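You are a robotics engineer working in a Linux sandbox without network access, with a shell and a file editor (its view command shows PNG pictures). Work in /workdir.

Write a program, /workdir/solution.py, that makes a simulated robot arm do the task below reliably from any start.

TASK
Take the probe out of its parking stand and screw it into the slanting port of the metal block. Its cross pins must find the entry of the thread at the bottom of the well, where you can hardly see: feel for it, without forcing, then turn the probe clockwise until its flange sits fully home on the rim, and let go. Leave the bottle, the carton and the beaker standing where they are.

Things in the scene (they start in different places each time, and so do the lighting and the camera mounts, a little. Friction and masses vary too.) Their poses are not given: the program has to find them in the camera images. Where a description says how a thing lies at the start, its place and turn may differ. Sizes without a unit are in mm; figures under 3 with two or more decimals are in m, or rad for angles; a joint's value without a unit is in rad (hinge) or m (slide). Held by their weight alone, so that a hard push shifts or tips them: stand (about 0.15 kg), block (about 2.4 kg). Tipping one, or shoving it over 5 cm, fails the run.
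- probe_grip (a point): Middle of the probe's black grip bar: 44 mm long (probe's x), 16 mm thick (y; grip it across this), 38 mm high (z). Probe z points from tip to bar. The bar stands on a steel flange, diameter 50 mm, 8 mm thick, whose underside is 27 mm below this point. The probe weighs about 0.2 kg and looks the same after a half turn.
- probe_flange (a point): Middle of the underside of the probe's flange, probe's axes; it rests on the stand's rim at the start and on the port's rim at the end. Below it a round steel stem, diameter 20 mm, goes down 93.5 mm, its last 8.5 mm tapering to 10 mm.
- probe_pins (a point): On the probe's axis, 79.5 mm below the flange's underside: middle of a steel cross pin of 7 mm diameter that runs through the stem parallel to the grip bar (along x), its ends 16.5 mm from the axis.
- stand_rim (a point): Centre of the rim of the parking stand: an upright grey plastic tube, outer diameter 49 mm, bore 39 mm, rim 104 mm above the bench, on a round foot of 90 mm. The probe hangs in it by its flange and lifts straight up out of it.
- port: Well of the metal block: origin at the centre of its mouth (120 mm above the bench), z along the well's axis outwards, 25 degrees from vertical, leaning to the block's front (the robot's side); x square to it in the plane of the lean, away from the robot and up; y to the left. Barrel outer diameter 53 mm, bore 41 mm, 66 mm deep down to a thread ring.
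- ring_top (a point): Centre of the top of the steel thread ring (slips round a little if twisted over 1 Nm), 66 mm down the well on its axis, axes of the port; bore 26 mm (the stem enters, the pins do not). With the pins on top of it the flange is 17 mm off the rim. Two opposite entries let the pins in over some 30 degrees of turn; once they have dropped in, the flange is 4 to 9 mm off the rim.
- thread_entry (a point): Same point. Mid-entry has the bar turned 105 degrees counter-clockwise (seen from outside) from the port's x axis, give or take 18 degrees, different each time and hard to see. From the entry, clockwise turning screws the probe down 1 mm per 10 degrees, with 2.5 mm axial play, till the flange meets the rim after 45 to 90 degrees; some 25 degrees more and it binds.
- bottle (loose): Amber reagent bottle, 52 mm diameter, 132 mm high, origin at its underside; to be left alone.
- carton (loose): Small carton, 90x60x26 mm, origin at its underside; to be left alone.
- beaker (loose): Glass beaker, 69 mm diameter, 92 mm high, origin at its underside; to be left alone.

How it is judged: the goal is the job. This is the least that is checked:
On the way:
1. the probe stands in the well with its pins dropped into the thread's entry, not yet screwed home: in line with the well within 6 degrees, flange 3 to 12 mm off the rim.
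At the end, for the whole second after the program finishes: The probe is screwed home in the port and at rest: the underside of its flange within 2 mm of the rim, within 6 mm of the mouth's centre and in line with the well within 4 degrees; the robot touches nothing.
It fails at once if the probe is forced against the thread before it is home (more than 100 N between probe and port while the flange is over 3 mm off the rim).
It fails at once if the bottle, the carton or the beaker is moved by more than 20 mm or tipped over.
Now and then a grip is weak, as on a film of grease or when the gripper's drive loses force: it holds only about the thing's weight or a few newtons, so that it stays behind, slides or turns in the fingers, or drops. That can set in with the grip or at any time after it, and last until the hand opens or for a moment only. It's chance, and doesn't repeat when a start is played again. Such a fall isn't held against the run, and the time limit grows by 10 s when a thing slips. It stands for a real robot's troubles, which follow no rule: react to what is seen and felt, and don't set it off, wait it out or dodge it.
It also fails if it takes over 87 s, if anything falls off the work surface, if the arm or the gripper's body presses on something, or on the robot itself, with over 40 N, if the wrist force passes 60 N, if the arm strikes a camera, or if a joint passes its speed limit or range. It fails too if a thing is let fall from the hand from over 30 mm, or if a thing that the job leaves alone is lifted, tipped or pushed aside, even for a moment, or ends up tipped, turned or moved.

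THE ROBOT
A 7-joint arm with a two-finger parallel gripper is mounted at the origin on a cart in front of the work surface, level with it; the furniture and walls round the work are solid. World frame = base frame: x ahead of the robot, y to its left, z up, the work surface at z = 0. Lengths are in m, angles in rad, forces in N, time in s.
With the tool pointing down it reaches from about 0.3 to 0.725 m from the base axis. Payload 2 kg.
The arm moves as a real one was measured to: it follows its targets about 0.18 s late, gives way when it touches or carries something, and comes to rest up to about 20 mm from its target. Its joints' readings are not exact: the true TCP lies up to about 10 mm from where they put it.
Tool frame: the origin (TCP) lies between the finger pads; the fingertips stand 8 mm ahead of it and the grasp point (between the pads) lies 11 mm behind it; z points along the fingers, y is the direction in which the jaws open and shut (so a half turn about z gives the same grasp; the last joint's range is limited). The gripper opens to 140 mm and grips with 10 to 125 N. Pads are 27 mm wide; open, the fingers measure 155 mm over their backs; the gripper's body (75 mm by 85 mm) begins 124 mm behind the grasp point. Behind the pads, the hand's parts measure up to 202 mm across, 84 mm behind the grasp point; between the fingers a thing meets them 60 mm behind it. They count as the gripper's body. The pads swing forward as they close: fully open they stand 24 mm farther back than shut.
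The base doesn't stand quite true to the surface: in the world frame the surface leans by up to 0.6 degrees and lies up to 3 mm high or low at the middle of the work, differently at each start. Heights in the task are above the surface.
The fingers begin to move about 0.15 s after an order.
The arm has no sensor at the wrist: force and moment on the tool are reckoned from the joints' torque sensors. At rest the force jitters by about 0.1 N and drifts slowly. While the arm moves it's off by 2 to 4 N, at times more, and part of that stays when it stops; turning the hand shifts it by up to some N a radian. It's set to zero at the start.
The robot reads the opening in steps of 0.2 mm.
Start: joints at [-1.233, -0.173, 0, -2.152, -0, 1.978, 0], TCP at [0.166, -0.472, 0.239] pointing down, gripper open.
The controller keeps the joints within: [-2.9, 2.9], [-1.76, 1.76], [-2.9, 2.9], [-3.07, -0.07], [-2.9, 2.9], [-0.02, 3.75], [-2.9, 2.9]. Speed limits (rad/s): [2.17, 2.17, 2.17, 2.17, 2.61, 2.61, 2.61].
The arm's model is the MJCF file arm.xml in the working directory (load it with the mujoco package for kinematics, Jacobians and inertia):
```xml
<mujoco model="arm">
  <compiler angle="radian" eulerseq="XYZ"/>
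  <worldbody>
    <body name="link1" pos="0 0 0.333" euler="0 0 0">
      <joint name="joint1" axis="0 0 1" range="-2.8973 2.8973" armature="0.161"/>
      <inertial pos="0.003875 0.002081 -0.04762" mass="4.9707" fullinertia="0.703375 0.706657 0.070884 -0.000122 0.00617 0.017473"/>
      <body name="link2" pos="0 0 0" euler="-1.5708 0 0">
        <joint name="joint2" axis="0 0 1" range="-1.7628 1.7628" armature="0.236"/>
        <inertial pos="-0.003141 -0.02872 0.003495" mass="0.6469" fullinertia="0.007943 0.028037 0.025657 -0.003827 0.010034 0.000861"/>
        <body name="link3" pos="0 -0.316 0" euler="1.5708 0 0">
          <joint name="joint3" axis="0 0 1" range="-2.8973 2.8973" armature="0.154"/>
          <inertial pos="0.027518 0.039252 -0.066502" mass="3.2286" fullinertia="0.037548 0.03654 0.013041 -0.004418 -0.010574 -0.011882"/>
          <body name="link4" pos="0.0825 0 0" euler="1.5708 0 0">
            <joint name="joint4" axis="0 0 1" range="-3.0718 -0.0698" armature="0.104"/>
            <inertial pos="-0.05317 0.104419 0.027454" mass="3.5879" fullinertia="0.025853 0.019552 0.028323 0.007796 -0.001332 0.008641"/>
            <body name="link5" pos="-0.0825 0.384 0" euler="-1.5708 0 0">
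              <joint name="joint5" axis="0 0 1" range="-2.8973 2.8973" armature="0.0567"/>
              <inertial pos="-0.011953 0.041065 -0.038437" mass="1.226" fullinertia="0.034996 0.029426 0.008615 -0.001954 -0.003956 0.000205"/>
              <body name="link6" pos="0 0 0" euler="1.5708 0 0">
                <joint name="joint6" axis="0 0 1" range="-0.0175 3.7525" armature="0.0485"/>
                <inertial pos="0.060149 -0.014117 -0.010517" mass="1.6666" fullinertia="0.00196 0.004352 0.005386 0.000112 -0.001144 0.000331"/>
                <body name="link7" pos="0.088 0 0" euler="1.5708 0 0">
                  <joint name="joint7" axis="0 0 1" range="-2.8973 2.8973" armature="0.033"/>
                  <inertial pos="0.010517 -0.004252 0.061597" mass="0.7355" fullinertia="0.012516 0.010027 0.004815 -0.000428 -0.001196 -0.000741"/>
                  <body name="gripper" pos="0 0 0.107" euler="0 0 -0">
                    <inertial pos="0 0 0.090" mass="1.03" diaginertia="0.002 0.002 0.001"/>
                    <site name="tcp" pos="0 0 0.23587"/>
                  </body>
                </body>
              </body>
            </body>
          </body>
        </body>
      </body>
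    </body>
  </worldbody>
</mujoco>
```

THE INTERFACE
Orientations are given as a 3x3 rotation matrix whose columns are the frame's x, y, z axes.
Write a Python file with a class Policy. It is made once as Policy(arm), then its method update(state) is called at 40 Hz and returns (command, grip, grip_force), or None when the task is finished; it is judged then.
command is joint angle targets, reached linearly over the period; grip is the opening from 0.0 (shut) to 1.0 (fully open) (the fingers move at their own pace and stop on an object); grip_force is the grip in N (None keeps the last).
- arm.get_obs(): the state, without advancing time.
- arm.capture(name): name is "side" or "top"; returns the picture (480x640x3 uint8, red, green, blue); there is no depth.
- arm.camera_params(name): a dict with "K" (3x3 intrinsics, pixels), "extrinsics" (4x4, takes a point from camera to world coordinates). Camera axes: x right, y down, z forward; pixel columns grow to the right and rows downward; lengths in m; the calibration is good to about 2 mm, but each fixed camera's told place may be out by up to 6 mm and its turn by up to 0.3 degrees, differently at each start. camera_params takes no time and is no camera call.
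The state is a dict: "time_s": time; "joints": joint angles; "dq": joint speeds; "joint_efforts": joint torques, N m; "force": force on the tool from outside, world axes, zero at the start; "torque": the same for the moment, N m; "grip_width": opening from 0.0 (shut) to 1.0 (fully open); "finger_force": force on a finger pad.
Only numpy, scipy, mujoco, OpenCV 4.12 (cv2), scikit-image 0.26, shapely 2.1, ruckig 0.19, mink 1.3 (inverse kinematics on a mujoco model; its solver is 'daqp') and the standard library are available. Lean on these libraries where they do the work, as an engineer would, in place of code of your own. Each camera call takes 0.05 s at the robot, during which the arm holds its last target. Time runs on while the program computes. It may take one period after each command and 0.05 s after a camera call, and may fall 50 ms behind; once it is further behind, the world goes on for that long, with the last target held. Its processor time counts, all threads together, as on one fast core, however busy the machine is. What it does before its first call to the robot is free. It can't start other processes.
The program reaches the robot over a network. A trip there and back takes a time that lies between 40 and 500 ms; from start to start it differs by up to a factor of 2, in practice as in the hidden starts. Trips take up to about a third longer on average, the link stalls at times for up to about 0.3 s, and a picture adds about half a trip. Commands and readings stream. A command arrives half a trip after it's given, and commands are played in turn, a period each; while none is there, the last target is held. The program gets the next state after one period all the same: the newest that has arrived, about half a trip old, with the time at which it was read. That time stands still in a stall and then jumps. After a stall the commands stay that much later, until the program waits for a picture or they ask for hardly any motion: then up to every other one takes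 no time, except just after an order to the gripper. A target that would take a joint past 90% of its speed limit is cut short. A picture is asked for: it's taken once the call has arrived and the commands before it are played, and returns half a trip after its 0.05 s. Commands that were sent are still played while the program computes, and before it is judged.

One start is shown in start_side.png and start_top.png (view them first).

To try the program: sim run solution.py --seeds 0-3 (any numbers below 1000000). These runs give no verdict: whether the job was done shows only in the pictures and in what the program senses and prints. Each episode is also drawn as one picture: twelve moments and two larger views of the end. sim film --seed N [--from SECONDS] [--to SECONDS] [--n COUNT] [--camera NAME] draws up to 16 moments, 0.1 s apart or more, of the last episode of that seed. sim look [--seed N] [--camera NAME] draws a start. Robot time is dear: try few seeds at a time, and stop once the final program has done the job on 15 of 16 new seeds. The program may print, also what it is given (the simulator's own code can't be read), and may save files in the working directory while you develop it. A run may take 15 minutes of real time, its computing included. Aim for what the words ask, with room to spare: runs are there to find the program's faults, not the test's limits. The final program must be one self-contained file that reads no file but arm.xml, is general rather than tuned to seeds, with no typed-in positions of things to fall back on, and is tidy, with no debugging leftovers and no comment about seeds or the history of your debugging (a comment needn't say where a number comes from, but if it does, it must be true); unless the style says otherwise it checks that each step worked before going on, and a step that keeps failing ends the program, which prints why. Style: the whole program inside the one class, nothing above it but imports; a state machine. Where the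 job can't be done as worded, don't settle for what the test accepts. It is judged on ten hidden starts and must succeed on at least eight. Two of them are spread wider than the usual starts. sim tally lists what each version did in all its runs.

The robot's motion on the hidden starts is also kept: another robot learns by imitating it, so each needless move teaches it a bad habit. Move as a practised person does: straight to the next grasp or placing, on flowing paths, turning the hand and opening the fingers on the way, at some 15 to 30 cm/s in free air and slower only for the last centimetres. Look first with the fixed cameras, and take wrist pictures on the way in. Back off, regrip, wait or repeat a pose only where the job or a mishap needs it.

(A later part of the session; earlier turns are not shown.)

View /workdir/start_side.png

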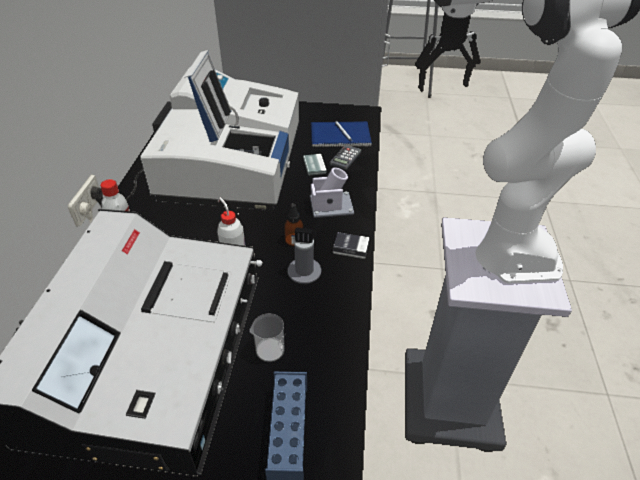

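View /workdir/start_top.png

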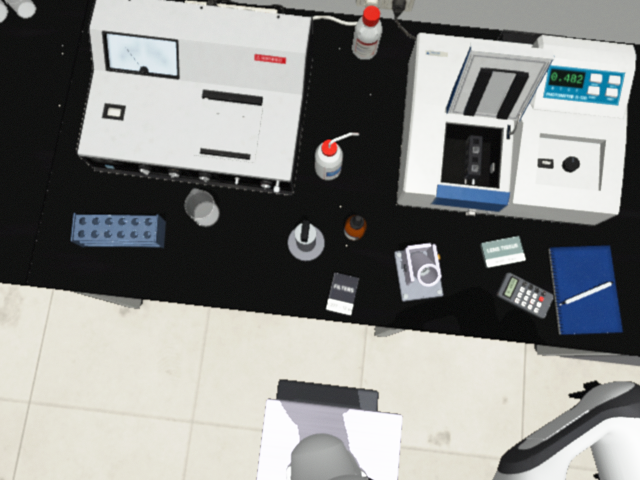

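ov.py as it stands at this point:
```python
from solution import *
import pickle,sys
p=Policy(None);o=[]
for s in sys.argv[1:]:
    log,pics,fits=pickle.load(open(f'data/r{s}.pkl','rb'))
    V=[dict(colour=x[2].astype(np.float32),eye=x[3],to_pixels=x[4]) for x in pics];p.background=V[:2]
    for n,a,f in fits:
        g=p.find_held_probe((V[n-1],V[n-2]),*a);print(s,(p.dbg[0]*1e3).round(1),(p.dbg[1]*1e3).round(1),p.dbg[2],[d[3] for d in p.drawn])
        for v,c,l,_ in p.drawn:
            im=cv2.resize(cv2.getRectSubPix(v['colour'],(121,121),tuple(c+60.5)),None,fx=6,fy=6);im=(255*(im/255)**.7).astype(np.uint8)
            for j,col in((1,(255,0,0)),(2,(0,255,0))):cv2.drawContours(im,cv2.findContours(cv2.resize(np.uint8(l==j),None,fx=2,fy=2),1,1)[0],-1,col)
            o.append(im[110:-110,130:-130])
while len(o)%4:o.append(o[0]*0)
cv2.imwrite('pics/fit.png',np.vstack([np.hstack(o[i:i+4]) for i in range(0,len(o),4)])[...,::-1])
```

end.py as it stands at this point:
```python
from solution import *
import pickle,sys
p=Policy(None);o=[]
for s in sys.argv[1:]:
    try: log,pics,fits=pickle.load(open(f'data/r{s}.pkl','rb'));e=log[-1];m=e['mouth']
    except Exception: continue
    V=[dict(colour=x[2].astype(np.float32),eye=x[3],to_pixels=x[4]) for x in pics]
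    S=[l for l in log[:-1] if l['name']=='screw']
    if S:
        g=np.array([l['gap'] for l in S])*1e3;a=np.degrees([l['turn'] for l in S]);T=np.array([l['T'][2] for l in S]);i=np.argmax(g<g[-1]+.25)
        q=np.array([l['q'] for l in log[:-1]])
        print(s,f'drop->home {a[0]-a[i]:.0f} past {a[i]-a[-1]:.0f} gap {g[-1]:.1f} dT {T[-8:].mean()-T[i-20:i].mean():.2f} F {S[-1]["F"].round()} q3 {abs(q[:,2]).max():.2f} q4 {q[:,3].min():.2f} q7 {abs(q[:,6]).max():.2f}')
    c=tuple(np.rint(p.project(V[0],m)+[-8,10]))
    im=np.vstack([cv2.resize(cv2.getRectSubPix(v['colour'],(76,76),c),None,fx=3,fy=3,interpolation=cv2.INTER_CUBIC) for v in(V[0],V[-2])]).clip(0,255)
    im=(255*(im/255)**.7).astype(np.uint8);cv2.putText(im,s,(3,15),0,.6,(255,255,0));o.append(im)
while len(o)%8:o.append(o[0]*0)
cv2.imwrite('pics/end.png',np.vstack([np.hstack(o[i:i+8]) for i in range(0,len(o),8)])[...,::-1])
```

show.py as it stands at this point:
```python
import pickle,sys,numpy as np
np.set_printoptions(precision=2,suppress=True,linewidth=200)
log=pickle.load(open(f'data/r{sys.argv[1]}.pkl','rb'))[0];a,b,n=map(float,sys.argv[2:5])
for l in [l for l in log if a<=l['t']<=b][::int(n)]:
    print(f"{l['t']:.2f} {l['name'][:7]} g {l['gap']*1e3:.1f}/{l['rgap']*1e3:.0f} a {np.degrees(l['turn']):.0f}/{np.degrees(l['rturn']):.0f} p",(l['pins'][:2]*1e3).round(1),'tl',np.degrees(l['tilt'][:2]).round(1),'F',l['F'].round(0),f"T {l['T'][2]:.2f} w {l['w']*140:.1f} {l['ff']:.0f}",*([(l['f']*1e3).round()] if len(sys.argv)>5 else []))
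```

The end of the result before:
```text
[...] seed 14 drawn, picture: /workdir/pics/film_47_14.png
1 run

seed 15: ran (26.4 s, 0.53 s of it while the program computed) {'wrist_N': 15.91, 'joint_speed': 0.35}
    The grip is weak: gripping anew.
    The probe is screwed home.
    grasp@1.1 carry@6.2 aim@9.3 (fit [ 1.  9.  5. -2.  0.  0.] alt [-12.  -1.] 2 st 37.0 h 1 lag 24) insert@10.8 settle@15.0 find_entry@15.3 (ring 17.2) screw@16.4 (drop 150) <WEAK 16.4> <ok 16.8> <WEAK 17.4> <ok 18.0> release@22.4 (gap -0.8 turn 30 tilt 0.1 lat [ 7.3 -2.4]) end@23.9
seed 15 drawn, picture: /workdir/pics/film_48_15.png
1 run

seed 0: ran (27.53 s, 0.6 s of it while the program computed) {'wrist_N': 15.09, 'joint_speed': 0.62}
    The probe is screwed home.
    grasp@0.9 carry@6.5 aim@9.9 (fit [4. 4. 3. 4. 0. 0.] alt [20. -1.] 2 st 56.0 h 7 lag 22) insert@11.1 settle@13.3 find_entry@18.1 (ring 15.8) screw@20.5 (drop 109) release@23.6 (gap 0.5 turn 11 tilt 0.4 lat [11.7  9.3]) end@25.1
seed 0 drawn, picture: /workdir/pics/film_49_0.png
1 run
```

```bash
cd /workdir; python ov.py 13 14; python end.py 13 14 15 0; python show.py 0 12.6 18.5 8; python show.py 14 13 23 8; python show.py 13 4.6 9 6 1
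```

View /workdir/pics/fit.png

View /workdir/pics/film_37_8.png

```text
13 [ -6.2   4.9  -0.4 -12.   82.8  12.7] [ -6.2   4.9  -0.4 -12.   82.8  12.7] 0.0 [array([ 70., 131.], dtype=float32), array([120.,  61.], dtype=float32)]
14 [2.7 8.3 3.2 3.5 0.  0. ] [ 2.   8.1  2.3  3.1 23.6 -0.3] 5.8335181293496134 [array([ 37., 218.], dtype=float32), array([159., -12.], dtype=float32)]
14 [-1.4  9.2  1.2 -0.3  0.   0. ] [-1.8  9.   1.6 -1.4  4.9  1.5] 4.334544721539601 [array([ 38., 159.], dtype=float32), array([169., -11.], dtype=float32)]
13 drop->home 85 past 12 gap 0.6 dT -0.17 F [-2. -3. 10.] q3 0.12 q4 -2.80 q7 2.26
14 drop->home 89 past 18 gap 0.4 dT 0.18 F [-3. -0.  8.] q3 0.16 q4 -2.99 q7 2.31
15 drop->home 111 past 9 gap -0.8 dT 0.23 F [-1. -1. 14.] q3 0.13 q4 -2.89 q7 2.24
0 drop->home 81 past 17 gap 0.5 dT -0.03 F [-11.  -4.   9.] q3 0.35 q4 -2.83 q7 2.83
12.61 insert g 106.7/89 a 166/166 p [-0.   2.2] tl [0. 0.] F [ 4. -8. -2.] T 0.42 w 13.7 78
12.78 insert g 100.3/82 a 166/166 p [-1.7  0.5] tl [-0. -0.] F [ 4. -8. -2.] T 0.41 w 13.7 78
13.01 insert g 92.9/75 a 166/166 p [-1.9  0.8] tl [-0.1 -0. ] F [ 4. -9. -2.] T 0.45 w 13.7 78
13.19 insert g 86.6/68 a 166/166 p [-1.9  1. ] tl [-0.1 -0. ] F [ 4. -9. -1.] T 0.44 w 13.7 78
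13.41 settle g 81.1/63 a 166/166 p [-0.7  0.9] tl [-0.2 -0. ] F [ -0. -10.   8.] T 0.40 w 13.7 79
13.59 settle g 80.2/67 a 166/166 p [1.2 1.2] tl [-0.4 -0.1] F [  3. -10.  -0.] T 0.39 w 13.7 78
13.81 settle g 68.2/63 a 166/166 p [1.1 1. ] tl [-0.5 -0.1] F [  4. -10.  -2.] T 0.42 w 13.7 78
14.01 settle g 66.2/57 a 166/166 p [0.7 0.8] tl [-0.3 -0. ] F [ 4. -9. -2.] T 0.36 w 13.7 78
14.19 settle g 66.2/56 a 166/166 p [1.2 0.8] tl [-0.4 -0. ] F [ 3. -9. -1.] T 0.37 w 13.7 78
14.40 settle g 62.2/54 a 166/166 p [1.2 0.7] tl [-0.4 -0. ] F [  3. -10.  -1.] T 0.40 w 13.7 78
14.61 settle g 57.5/49 a 166/166 p [1.1 0.6] tl [-0.3 -0. ] F [  3. -10.  -1.] T 0.41 w 13.7 78
14.81 settle g 55.9/46 a 166/166 p [1.1 0.6] tl [-0.3 -0. ] F [  3. -10.  -1.] T 0.40 w 13.7 78
15.00 settle g 53.7/44 a 166/166 p [1.2 0.5] tl [-0.3 -0. ] F [  3. -10.  -1.] T 0.38 w 13.7 78
15.21 settle g 49.6/41 a 166/166 p [1.2 0.6] tl [-0.3 -0. ] F [  3. -11.  -1.] T 0.41 w 13.7 78
15.41 settle g 46.7/38 a 166/166 p [1.1 0.6] tl [-0.3 -0. ] F [  3. -11.  -1.] T 0.39 w 13.7 78
15.61 settle g 44.4/35 a 166/166 p [1.2 0.5] tl [-0.3 -0. ] F [  3. -11.  -1.] T 0.42 w 13.7 78
15.81 settle g 41.3/33 a 166/166 p [1.1 0.5] tl [-0.3 -0. ] F [  3. -10.  -2.] T 0.41 w 13.7 78
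16.00 settle g 38.3/29 a 166/166 p [1.1 0.6] tl [-0.3 -0. ] F [ 3. -9. -1.] T 0.37 w 13.7 78
16.20 settle g 35.7/27 a 166/166 p [1.1 0.6] tl [-0.3 -0. ] F [ 3. -9. -2.] T 0.37 w 13.7 78
16.38 settle g 33.2/24 a 166/166 p [1.1 0.6] tl [-0.4 -0. ] F [  3. -10.  -1.] T 0.35 w 13.7 78
16.60 settle g 29.9/21 a 166/166 p [1.1 0.7] tl [-0.4 -0. ] F [ 3. -9. -1.] T 0.36 w 13.7 78
16.78 settle g 27.6/18 a 166/166 p [1.1 0.7] tl [-0.4 -0. ] F [ 3. -9. -2.] T 0.34 w 13.7 78
17.01 settle g 25.3/16 a 166/166 p [1.1 0.8] tl [-0.4 -0. ] F [  3. -10.  -2.] T 0.39 w 13.7 78
17.21 settle g 22.8/14 a 166/166 p [1.2 1.3] tl [-0.5 -0.1] F [ 3. -9. -1.] T 0.36 w 13.7 78
17.39 settle g 21.0/11 a 166/166 p [1.7 2.3] tl [-0.5 -0.1] F [  3. -10.  -1.] T 0.40 w 13.7 78
17.57 settle g 19.3/9 a 166/166 p [2.6 2.7] tl [-0.4 -0.1] F [  3. -10.  -2.] T 0.39 w 13.7 78
17.79 settle g 16.8/7 a 166/166 p [3.6 3.1] tl [-0.4 -0.1] F [ 2. -9. -2.] T 0.35 w 13.7 78
18.01 settle g 15.9/6 a 166/166 p [4.5 3.3] tl [-0.4 -0.1] F [  0. -10.   3.] T 0.35 w 13.7 79
18.20 find_en g 17.0/5 a 166/165 p [4.4 3.4] tl [-0.4 -0.1] F [  0. -10.   4.] T 0.35 w 13.7 79
18.38 find_en g 16.9/4 a 166/159 p [4.7 3.4] tl [-0.4 -0.1] F [ -1. -10.   7.] T 0.36 w 13.7 79
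13.02 insert g 77.5/55 a 166/166 p [-1.2  0.6] tl [-0.1 -0.1] F [-1.  3. -0.] T 0.02 w 13.7 78
13.22 insert g 70.7/48 a 166/166 p [-0.6  0.3] tl [-0.1 -0.1] F [-0.  3.  1.] T 0.04 w 19.0 0
13.40 insert g 66.1/41 a 166/166 p [2.5 0.9] tl [-0.5 -0.2] F [-1.  3.  1.] T -0.05 w 19.7 0
13.60 insert g 60.1/34 a 166/166 p [3.6 0.9] tl [-0.6 -0.2] F [-1.  2.  1.] T -0.10 w 19.7 0
13.82 look_ag g 55.0/29 a 166/166 p [6.9 3. ] tl [-1.  -0.4] F [-2.  2.  6.] T -0.08 w 0.2 3
14.02 look_ag g 54.6/35 a 166/166 p [9.4 5.6] tl [-1.4 -0.5] F [-2.  2. 11.] T -0.02 w 0.2 6
14.21 look_ag g 54.4/57 a 166/166 p [14.4  9.3] tl [-2.1 -0.9] F [-3.  3. 14.] T -0.03 w 0.2 8
14.42 look_ag g 54.6/87 a 166/166 p [16.3 11.9] tl [-2.4 -1.1] F [ 1.  2. 11.] T 0.10 w 32.9 6
14.60 look_ag g 48.3/121 a 166/166 p [0.4 2.5] tl [-0.5  0.1] F [-0.  2. -2.] T 0.04 w 61.6 0
14.81 look_ag g 53.6/153 a 166/166 p [-11.8  -2.5] tl [1.1 0.8] F [-1.  1. -3.] T -0.03 w 61.6 0
15.03 look_ag g 85.7/166 a 166/166 p [-9.  -1.2] tl [1.3 1.1] F [-1.  0. -1.] T -0.07 w 61.6 0
15.19 look_ag g 117.2/167 a 166/166 p [-5.5  6.8] tl [1. 1.] F [-1. -1. -2.] T -0.10 w 61.6 0
16.71 grasp_i g 166.9/167 a 166/166 p [ 1.9 37.3] tl [0.4 0.2] F [-0.  1.  0.] T 0.00 w 61.6 0
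16.91 grasp_i g 166.9/162 a 166/166 p [ 1.9 37.3] tl [0.4 0.2] F [-0.  1.  0.] T 0.00 w 61.6 0
17.11 grasp_i g 166.9/143 a 166/168 p [ 1.9 37.3] tl [0.4 0.2] F [-0.  1.  0.] T 0.01 w 61.6 0
17.31 grasp_i g 166.8/117 a 166/170 p [ 3.1 37. ] tl [0.2 0.2] F [-1.  2.  0.] T -0.07 w 61.6 0
17.48 grasp_i g 160.9/92 a 167/172 p [ 6.9 35.9] tl [-0.7  0.1] F [1. 2. 2.] T 0.06 w 61.6 0
17.71 grasp_i g 134.9/73 a 169/174 p [ 6.3 26.2] tl [-3.   0.2] F [-0.  3.  1.] T -0.06 w 61.6 0
17.90 grasp_i g 108.4/62 a 171/174 p [ 1.6 13.3] tl [-5.3  0.2] F [-1.  2. -0.] T -0.08 w 61.6 0
18.11 grasp_i g 84.8/52 a 173/174 p [-4.6  0.1] tl [-7.8 -0. ] F [ 1.  0. -2.] T 0.17 w 61.6 0
18.32 grasp_i g 70.2/42 a 174/174 p [-8.5 -7.2] tl [-9.  0.] F [-1.  1. -0.] T -0.01 w 61.6 0
18.49 grasp_i g 62.2/32 a 174/174 p [-8.  -7.5] tl [-9.3 -0. ] F [ 1.  1. -1.] T 0.09 w 61.6 0
18.70 grasp_i g 52.1/22 a 174/174 p [-8.  -6.9] tl [-9.3 -0.1] F [ 1. -0. -0.] T 0.06 w 61.6 0
18.91 grasp_i g 42.3/14 a 174/174 p [-6.2 -7.1] tl [-9.3 -0. ] F [0. 1. 0.] T 0.04 w 59.3 0
19.11 grasp_i g 32.6/10 a 174/174 p [-4.7 -7.3] tl [-9.3  0. ] F [ 0.  0. -0.] T 0.02 w 22.5 0
19.31 grasp_i g 23.3/10 a 174/174 p [-3.3 -7.5] tl [-9.3  0. ] F [1. 1. 0.] T 0.08 w 22.5 0
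19.48 grasp_i g 16.2/10 a 174/174 p [-2.5 -7.1] tl [-9.2  0. ] F [1. 2. 0.] T 0.12 w 22.5 0
19.71 grasp_i g 14.1/10 a 174/174 p [-0.5 -2.5] tl [-9.4 -0.4] F [-2.  2.  4.] T 0.10 w 22.5 2
19.89 back_ou g 14.6/10 a 174/174 p [-0.1 -0.3] tl [-9.5 -0.7] F [-2.  0.  5.] T -0.10 w 13.6 81
20.10 back_ou g 14.6/11 a 174/173 p [ 0.  -0.6] tl [-9.5 -0.7] F [-4.  1.  6.] T -0.02 w 13.6 81
20.32 back_ou g 14.6/13 a 174/171 p [ 0.2 -0.6] tl [-9.5 -0.7] F [-4.  2.  5.] T -0.03 w 13.6 81
20.51 back_ou g 14.6/16 a 174/168 p [ 0.1 -0.7] tl [-9.4 -0.6] F [-5.  2.  6.] T 0.04 w 13.6 81
20.70 back_ou g 15.2/22 a 173/166 p [ 0.4 -0.6] tl [-8.1 -0.5] F [-4.  4.  5.] T 0.15 w 13.6 81
20.88 back_ou g 17.1/32 a 170/166 p [ 0.7 -1.1] tl [-5.4 -0.2] F [-1.  4. -3.] T 0.00 w 13.6 80
21.08 back_ou g 19.8/42 a 168/166 p [-0.2 -2.8] tl [-2.   0.2] F [-0.  1. -2.] T -0.02 w 13.6 80
21.32 back_ou g 24.6/52 a 166/166 p [-1.2 -0.6] tl [-0.   0.2] F [ 0.  2. -3.] T 0.06 w 13.6 80
21.48 back_ou g 28.8/62 a 166/166 p [-2.4  1.4] tl [0.4 0.2] F [-0.  1. -3.] T 0.09 w 13.6 80
21.71 back_ou g 39.3/72 a 166/166 p [-2.1  0.5] tl [0.5 0.3] F [ 1.  2. -3.] T 0.18 w 13.6 80
21.91 back_ou g 50.1/82 a 166/166 p [-0.9 -1.3] tl [0.4 0.4] F [ 1.  1. -3.] T 0.15 w 13.6 80
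22.11 back_ou g 60.3/92 a 166/166 p [-1.1 -1.4] tl [0.4 0.4] F [-1.  2. -3.] T -0.00 w 13.6 80
22.27 back_ou g 68.6/102 a 166/166 p [-1.4 -1.4] tl [0.4 0.4] F [-0.  1. -3.] T 0.04 w 13.6 80
22.51 back_ou g 80.4/112 a 166/166 p [-1.1 -1.3] tl [0.4 0.5] F [-1.  1. -3.] T 0.00 w 13.6 80
22.72 back_ou g 90.9/121 a 166/166 p [-1.1 -1.3] tl [0.4 0.5] F [ 0.  1. -3.] T 0.13 w 13.6 80
22.91 back_ou g 100.7/127 a 166/166 p [-1.  -1.3] tl [0.3 0.5] F [ 0.  2. -3.] T 0.09 w 13.6 80
4.60 grasp g -38.8/-52 a -21/-21 p [  19.5 -182.8] tl [23.8  0.1] F [3. 1. 1.] T -0.18 w 22.5 0 [537. -82. 107.]
4.74 grasp g -40.0/-52 a -21/-21 p [  19.8 -183. ] tl [23.8  0.2] F [3. 0. 8.] T -0.07 w 22.5 4 [538. -82. 106.]
4.91 grasp g -40.0/-52 a -21/-21 p [  19.8 -183. ] tl [23.7  0.2] F [ 3.  0. 10.] T -0.07 w 22.5 5 [538. -82. 106.]
5.05 grasp g -40.0/-52 a -21/-21 p [  19.8 -183.1] tl [23.7  0.2] F [ 3.  0. 10.] T -0.08 w 22.5 5 [538. -82. 106.]
5.19 carry g -39.9/-52 a -21/-21 p [  20.8 -184.3] tl [23.6  0.3] F [3. 1. 8.] T -0.20 w 13.7 79 [539. -83. 106.]
5.35 carry g -40.0/-49 a -21/-21 p [  20.9 -184.3] tl [23.6  0.3] F [ 3.  1. 10.] T -0.12 w 13.7 82 [539. -83. 106.]
5.50 carry g -40.3/-37 a -21/-21 p [  21.  -184.3] tl [23.6  0.3] F [3. 0. 9.] T -0.00 w 15.4 24 [539. -83. 106.]
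5.66 carry g -40.3/-13 a -21/-21 p [  21.1 -184.3] tl [23.6  0.3] F [3. 0. 8.] T -0.01 w 15.4 23 [539. -83. 106.]
5.79 carry g -39.8/14 a -21/-21 p [  20.9 -184.3] tl [23.6  0.3] F [ 1.  0. -0.] T -0.11 w 15.4 19 [539. -83. 107.]
5.94 carry g -34.6/41 a -21/-21 p [  19.8 -184.1] tl [24.3  0.3] F [-1.  1. -3.] T -0.12 w 15.4 17 [536. -83. 111.]
6.09 carry g -15.5/68 a -21/-21 p [  28.5 -184.1] tl [24.6  0.3] F [-0.  1. -3.] T -0.12 w 15.1 23 [537. -83. 132.]
6.25 carry g 15.5/93 a -21/-20 p [  44.2 -184.3] tl [24.5  0.3] F [ 1.  1. -1.] T -0.10 w 15.1 22 [537. -83. 167.]
6.41 carry g 47.3/108 a -21/-14 p [  58.3 -184.4] tl [24.2  0.3] F [ 2. -0. -2.] T -0.05 w 15.1 22 [537. -83. 202.]
6.54 carry g 72.1/114 a -21/-3 p [  68.8 -184.3] tl [24.1  0.3] F [ 3. -1. -3.] T -0.03 w 15.1 22 [535. -83. 229.]
6.71 carry g 96.7/118 a -18/9 p [  80.9 -182.4] tl [23.6  0.3] F [ 1. -1. -2.] T 0.03 w 15.1 23 [535. -81. 256.]
6.78 carry g 103.1/121 a -15/21 p [  85.7 -179.8] tl [22.9  0.3] F [-0. -2. -2.] T 0.26 w 15.1 23 [537. -78. 263.]
7.01 carry g 113.1/124 a -0/33 p [  87.1 -164.4] tl [21.3  0.2] F [ 4. -2. -2.] T 0.41 w 15.1 23 [534. -62. 272.]
7.15 carry g 115.5/127 a 6/45 p [  81.4 -155.5] tl [20.7  0.2] F [ 4. -2. -3.] T 0.34 w 15.1 22 [528. -53. 271.]
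7.30 carry g 116.3/131 a 14/57 p [  78.4 -147.5] tl [19.7  0. ] F [ 4. -2. -2.] T 0.47 w 15.1 22 [524. -44. 270.]
7.46 carry g 118.2/134 a 26/69 p [  73.5 -134.2] tl [18.3 -0.1] F [ 3. -1. -2.] T 0.48 w 15.1 22 [519. -31. 269.]
7.60 carry g 121.8/137 a 38/81 p [  67.9 -121.7] tl [16.9 -0.2] F [ 4. -2. -2.] T 0.68 w 15.1 22 [512. -17. 269.]
7.75 carry g 126.1/140 a 50/93 p [  61.5 -109.3] tl [15.4 -0.2] F [ 5. -2. -2.] T 0.90 w 15.1 22 [505.  -4. 269.]
7.89 carry g 129.8/144 a 61/105 p [ 55.4 -98.3] tl [14.  -0.1] F [ 4. -2. -2.] T 0.72 w 15.1 22 [497.   8. 269.]
8.04 carry g 133.2/147 a 73/117 p [ 48.9 -86.8] tl [12.5 -0.1] F [ 5. -1. -3.] T 0.88 w 15.1 22 [489.  21. 269.]
8.20 carry g 136.7/150 a 85/129 p [ 42.2 -74.6] tl [10.9 -0.1] F [ 5. -1. -2.] T 0.87 w 15.1 22 [482.  34. 268.]
8.36 carry g 140.2/153 a 98/141 p [ 35.5 -62.4] tl [9.3 0. ] F [ 6.  0. -5.] T 0.94 w 12.8 82 [474.  48. 268.]
8.50 carry g 143.4/156 a 109/153 p [ 29.7 -51.5] tl [7.8 0.1] F [ 6.  0. -4.] T 0.90 w 16.2 2 [467.  60. 267.]
8.66 carry g 146.9/155 a 122/162 p [ 22.9 -39.5] tl [6.2 0.1] F [ 5. -1. -3.] T 0.69 w 12.6 80 [459.  73. 266.]
8.81 carry g 150.3/146 a 134/166 p [ 16.8 -28.1] tl [4.6 0.2] F [ 4.  0. -2.] T 0.58 w 12.6 80 [451.  85. 266.]
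8.96 carry g 153.5/134 a 146/166 p [ 10.7 -16.8] tl [3.  0.3] F [ 6.  1. -3.] T 0.71 w 12.6 80 [444.  98. 265.]
```

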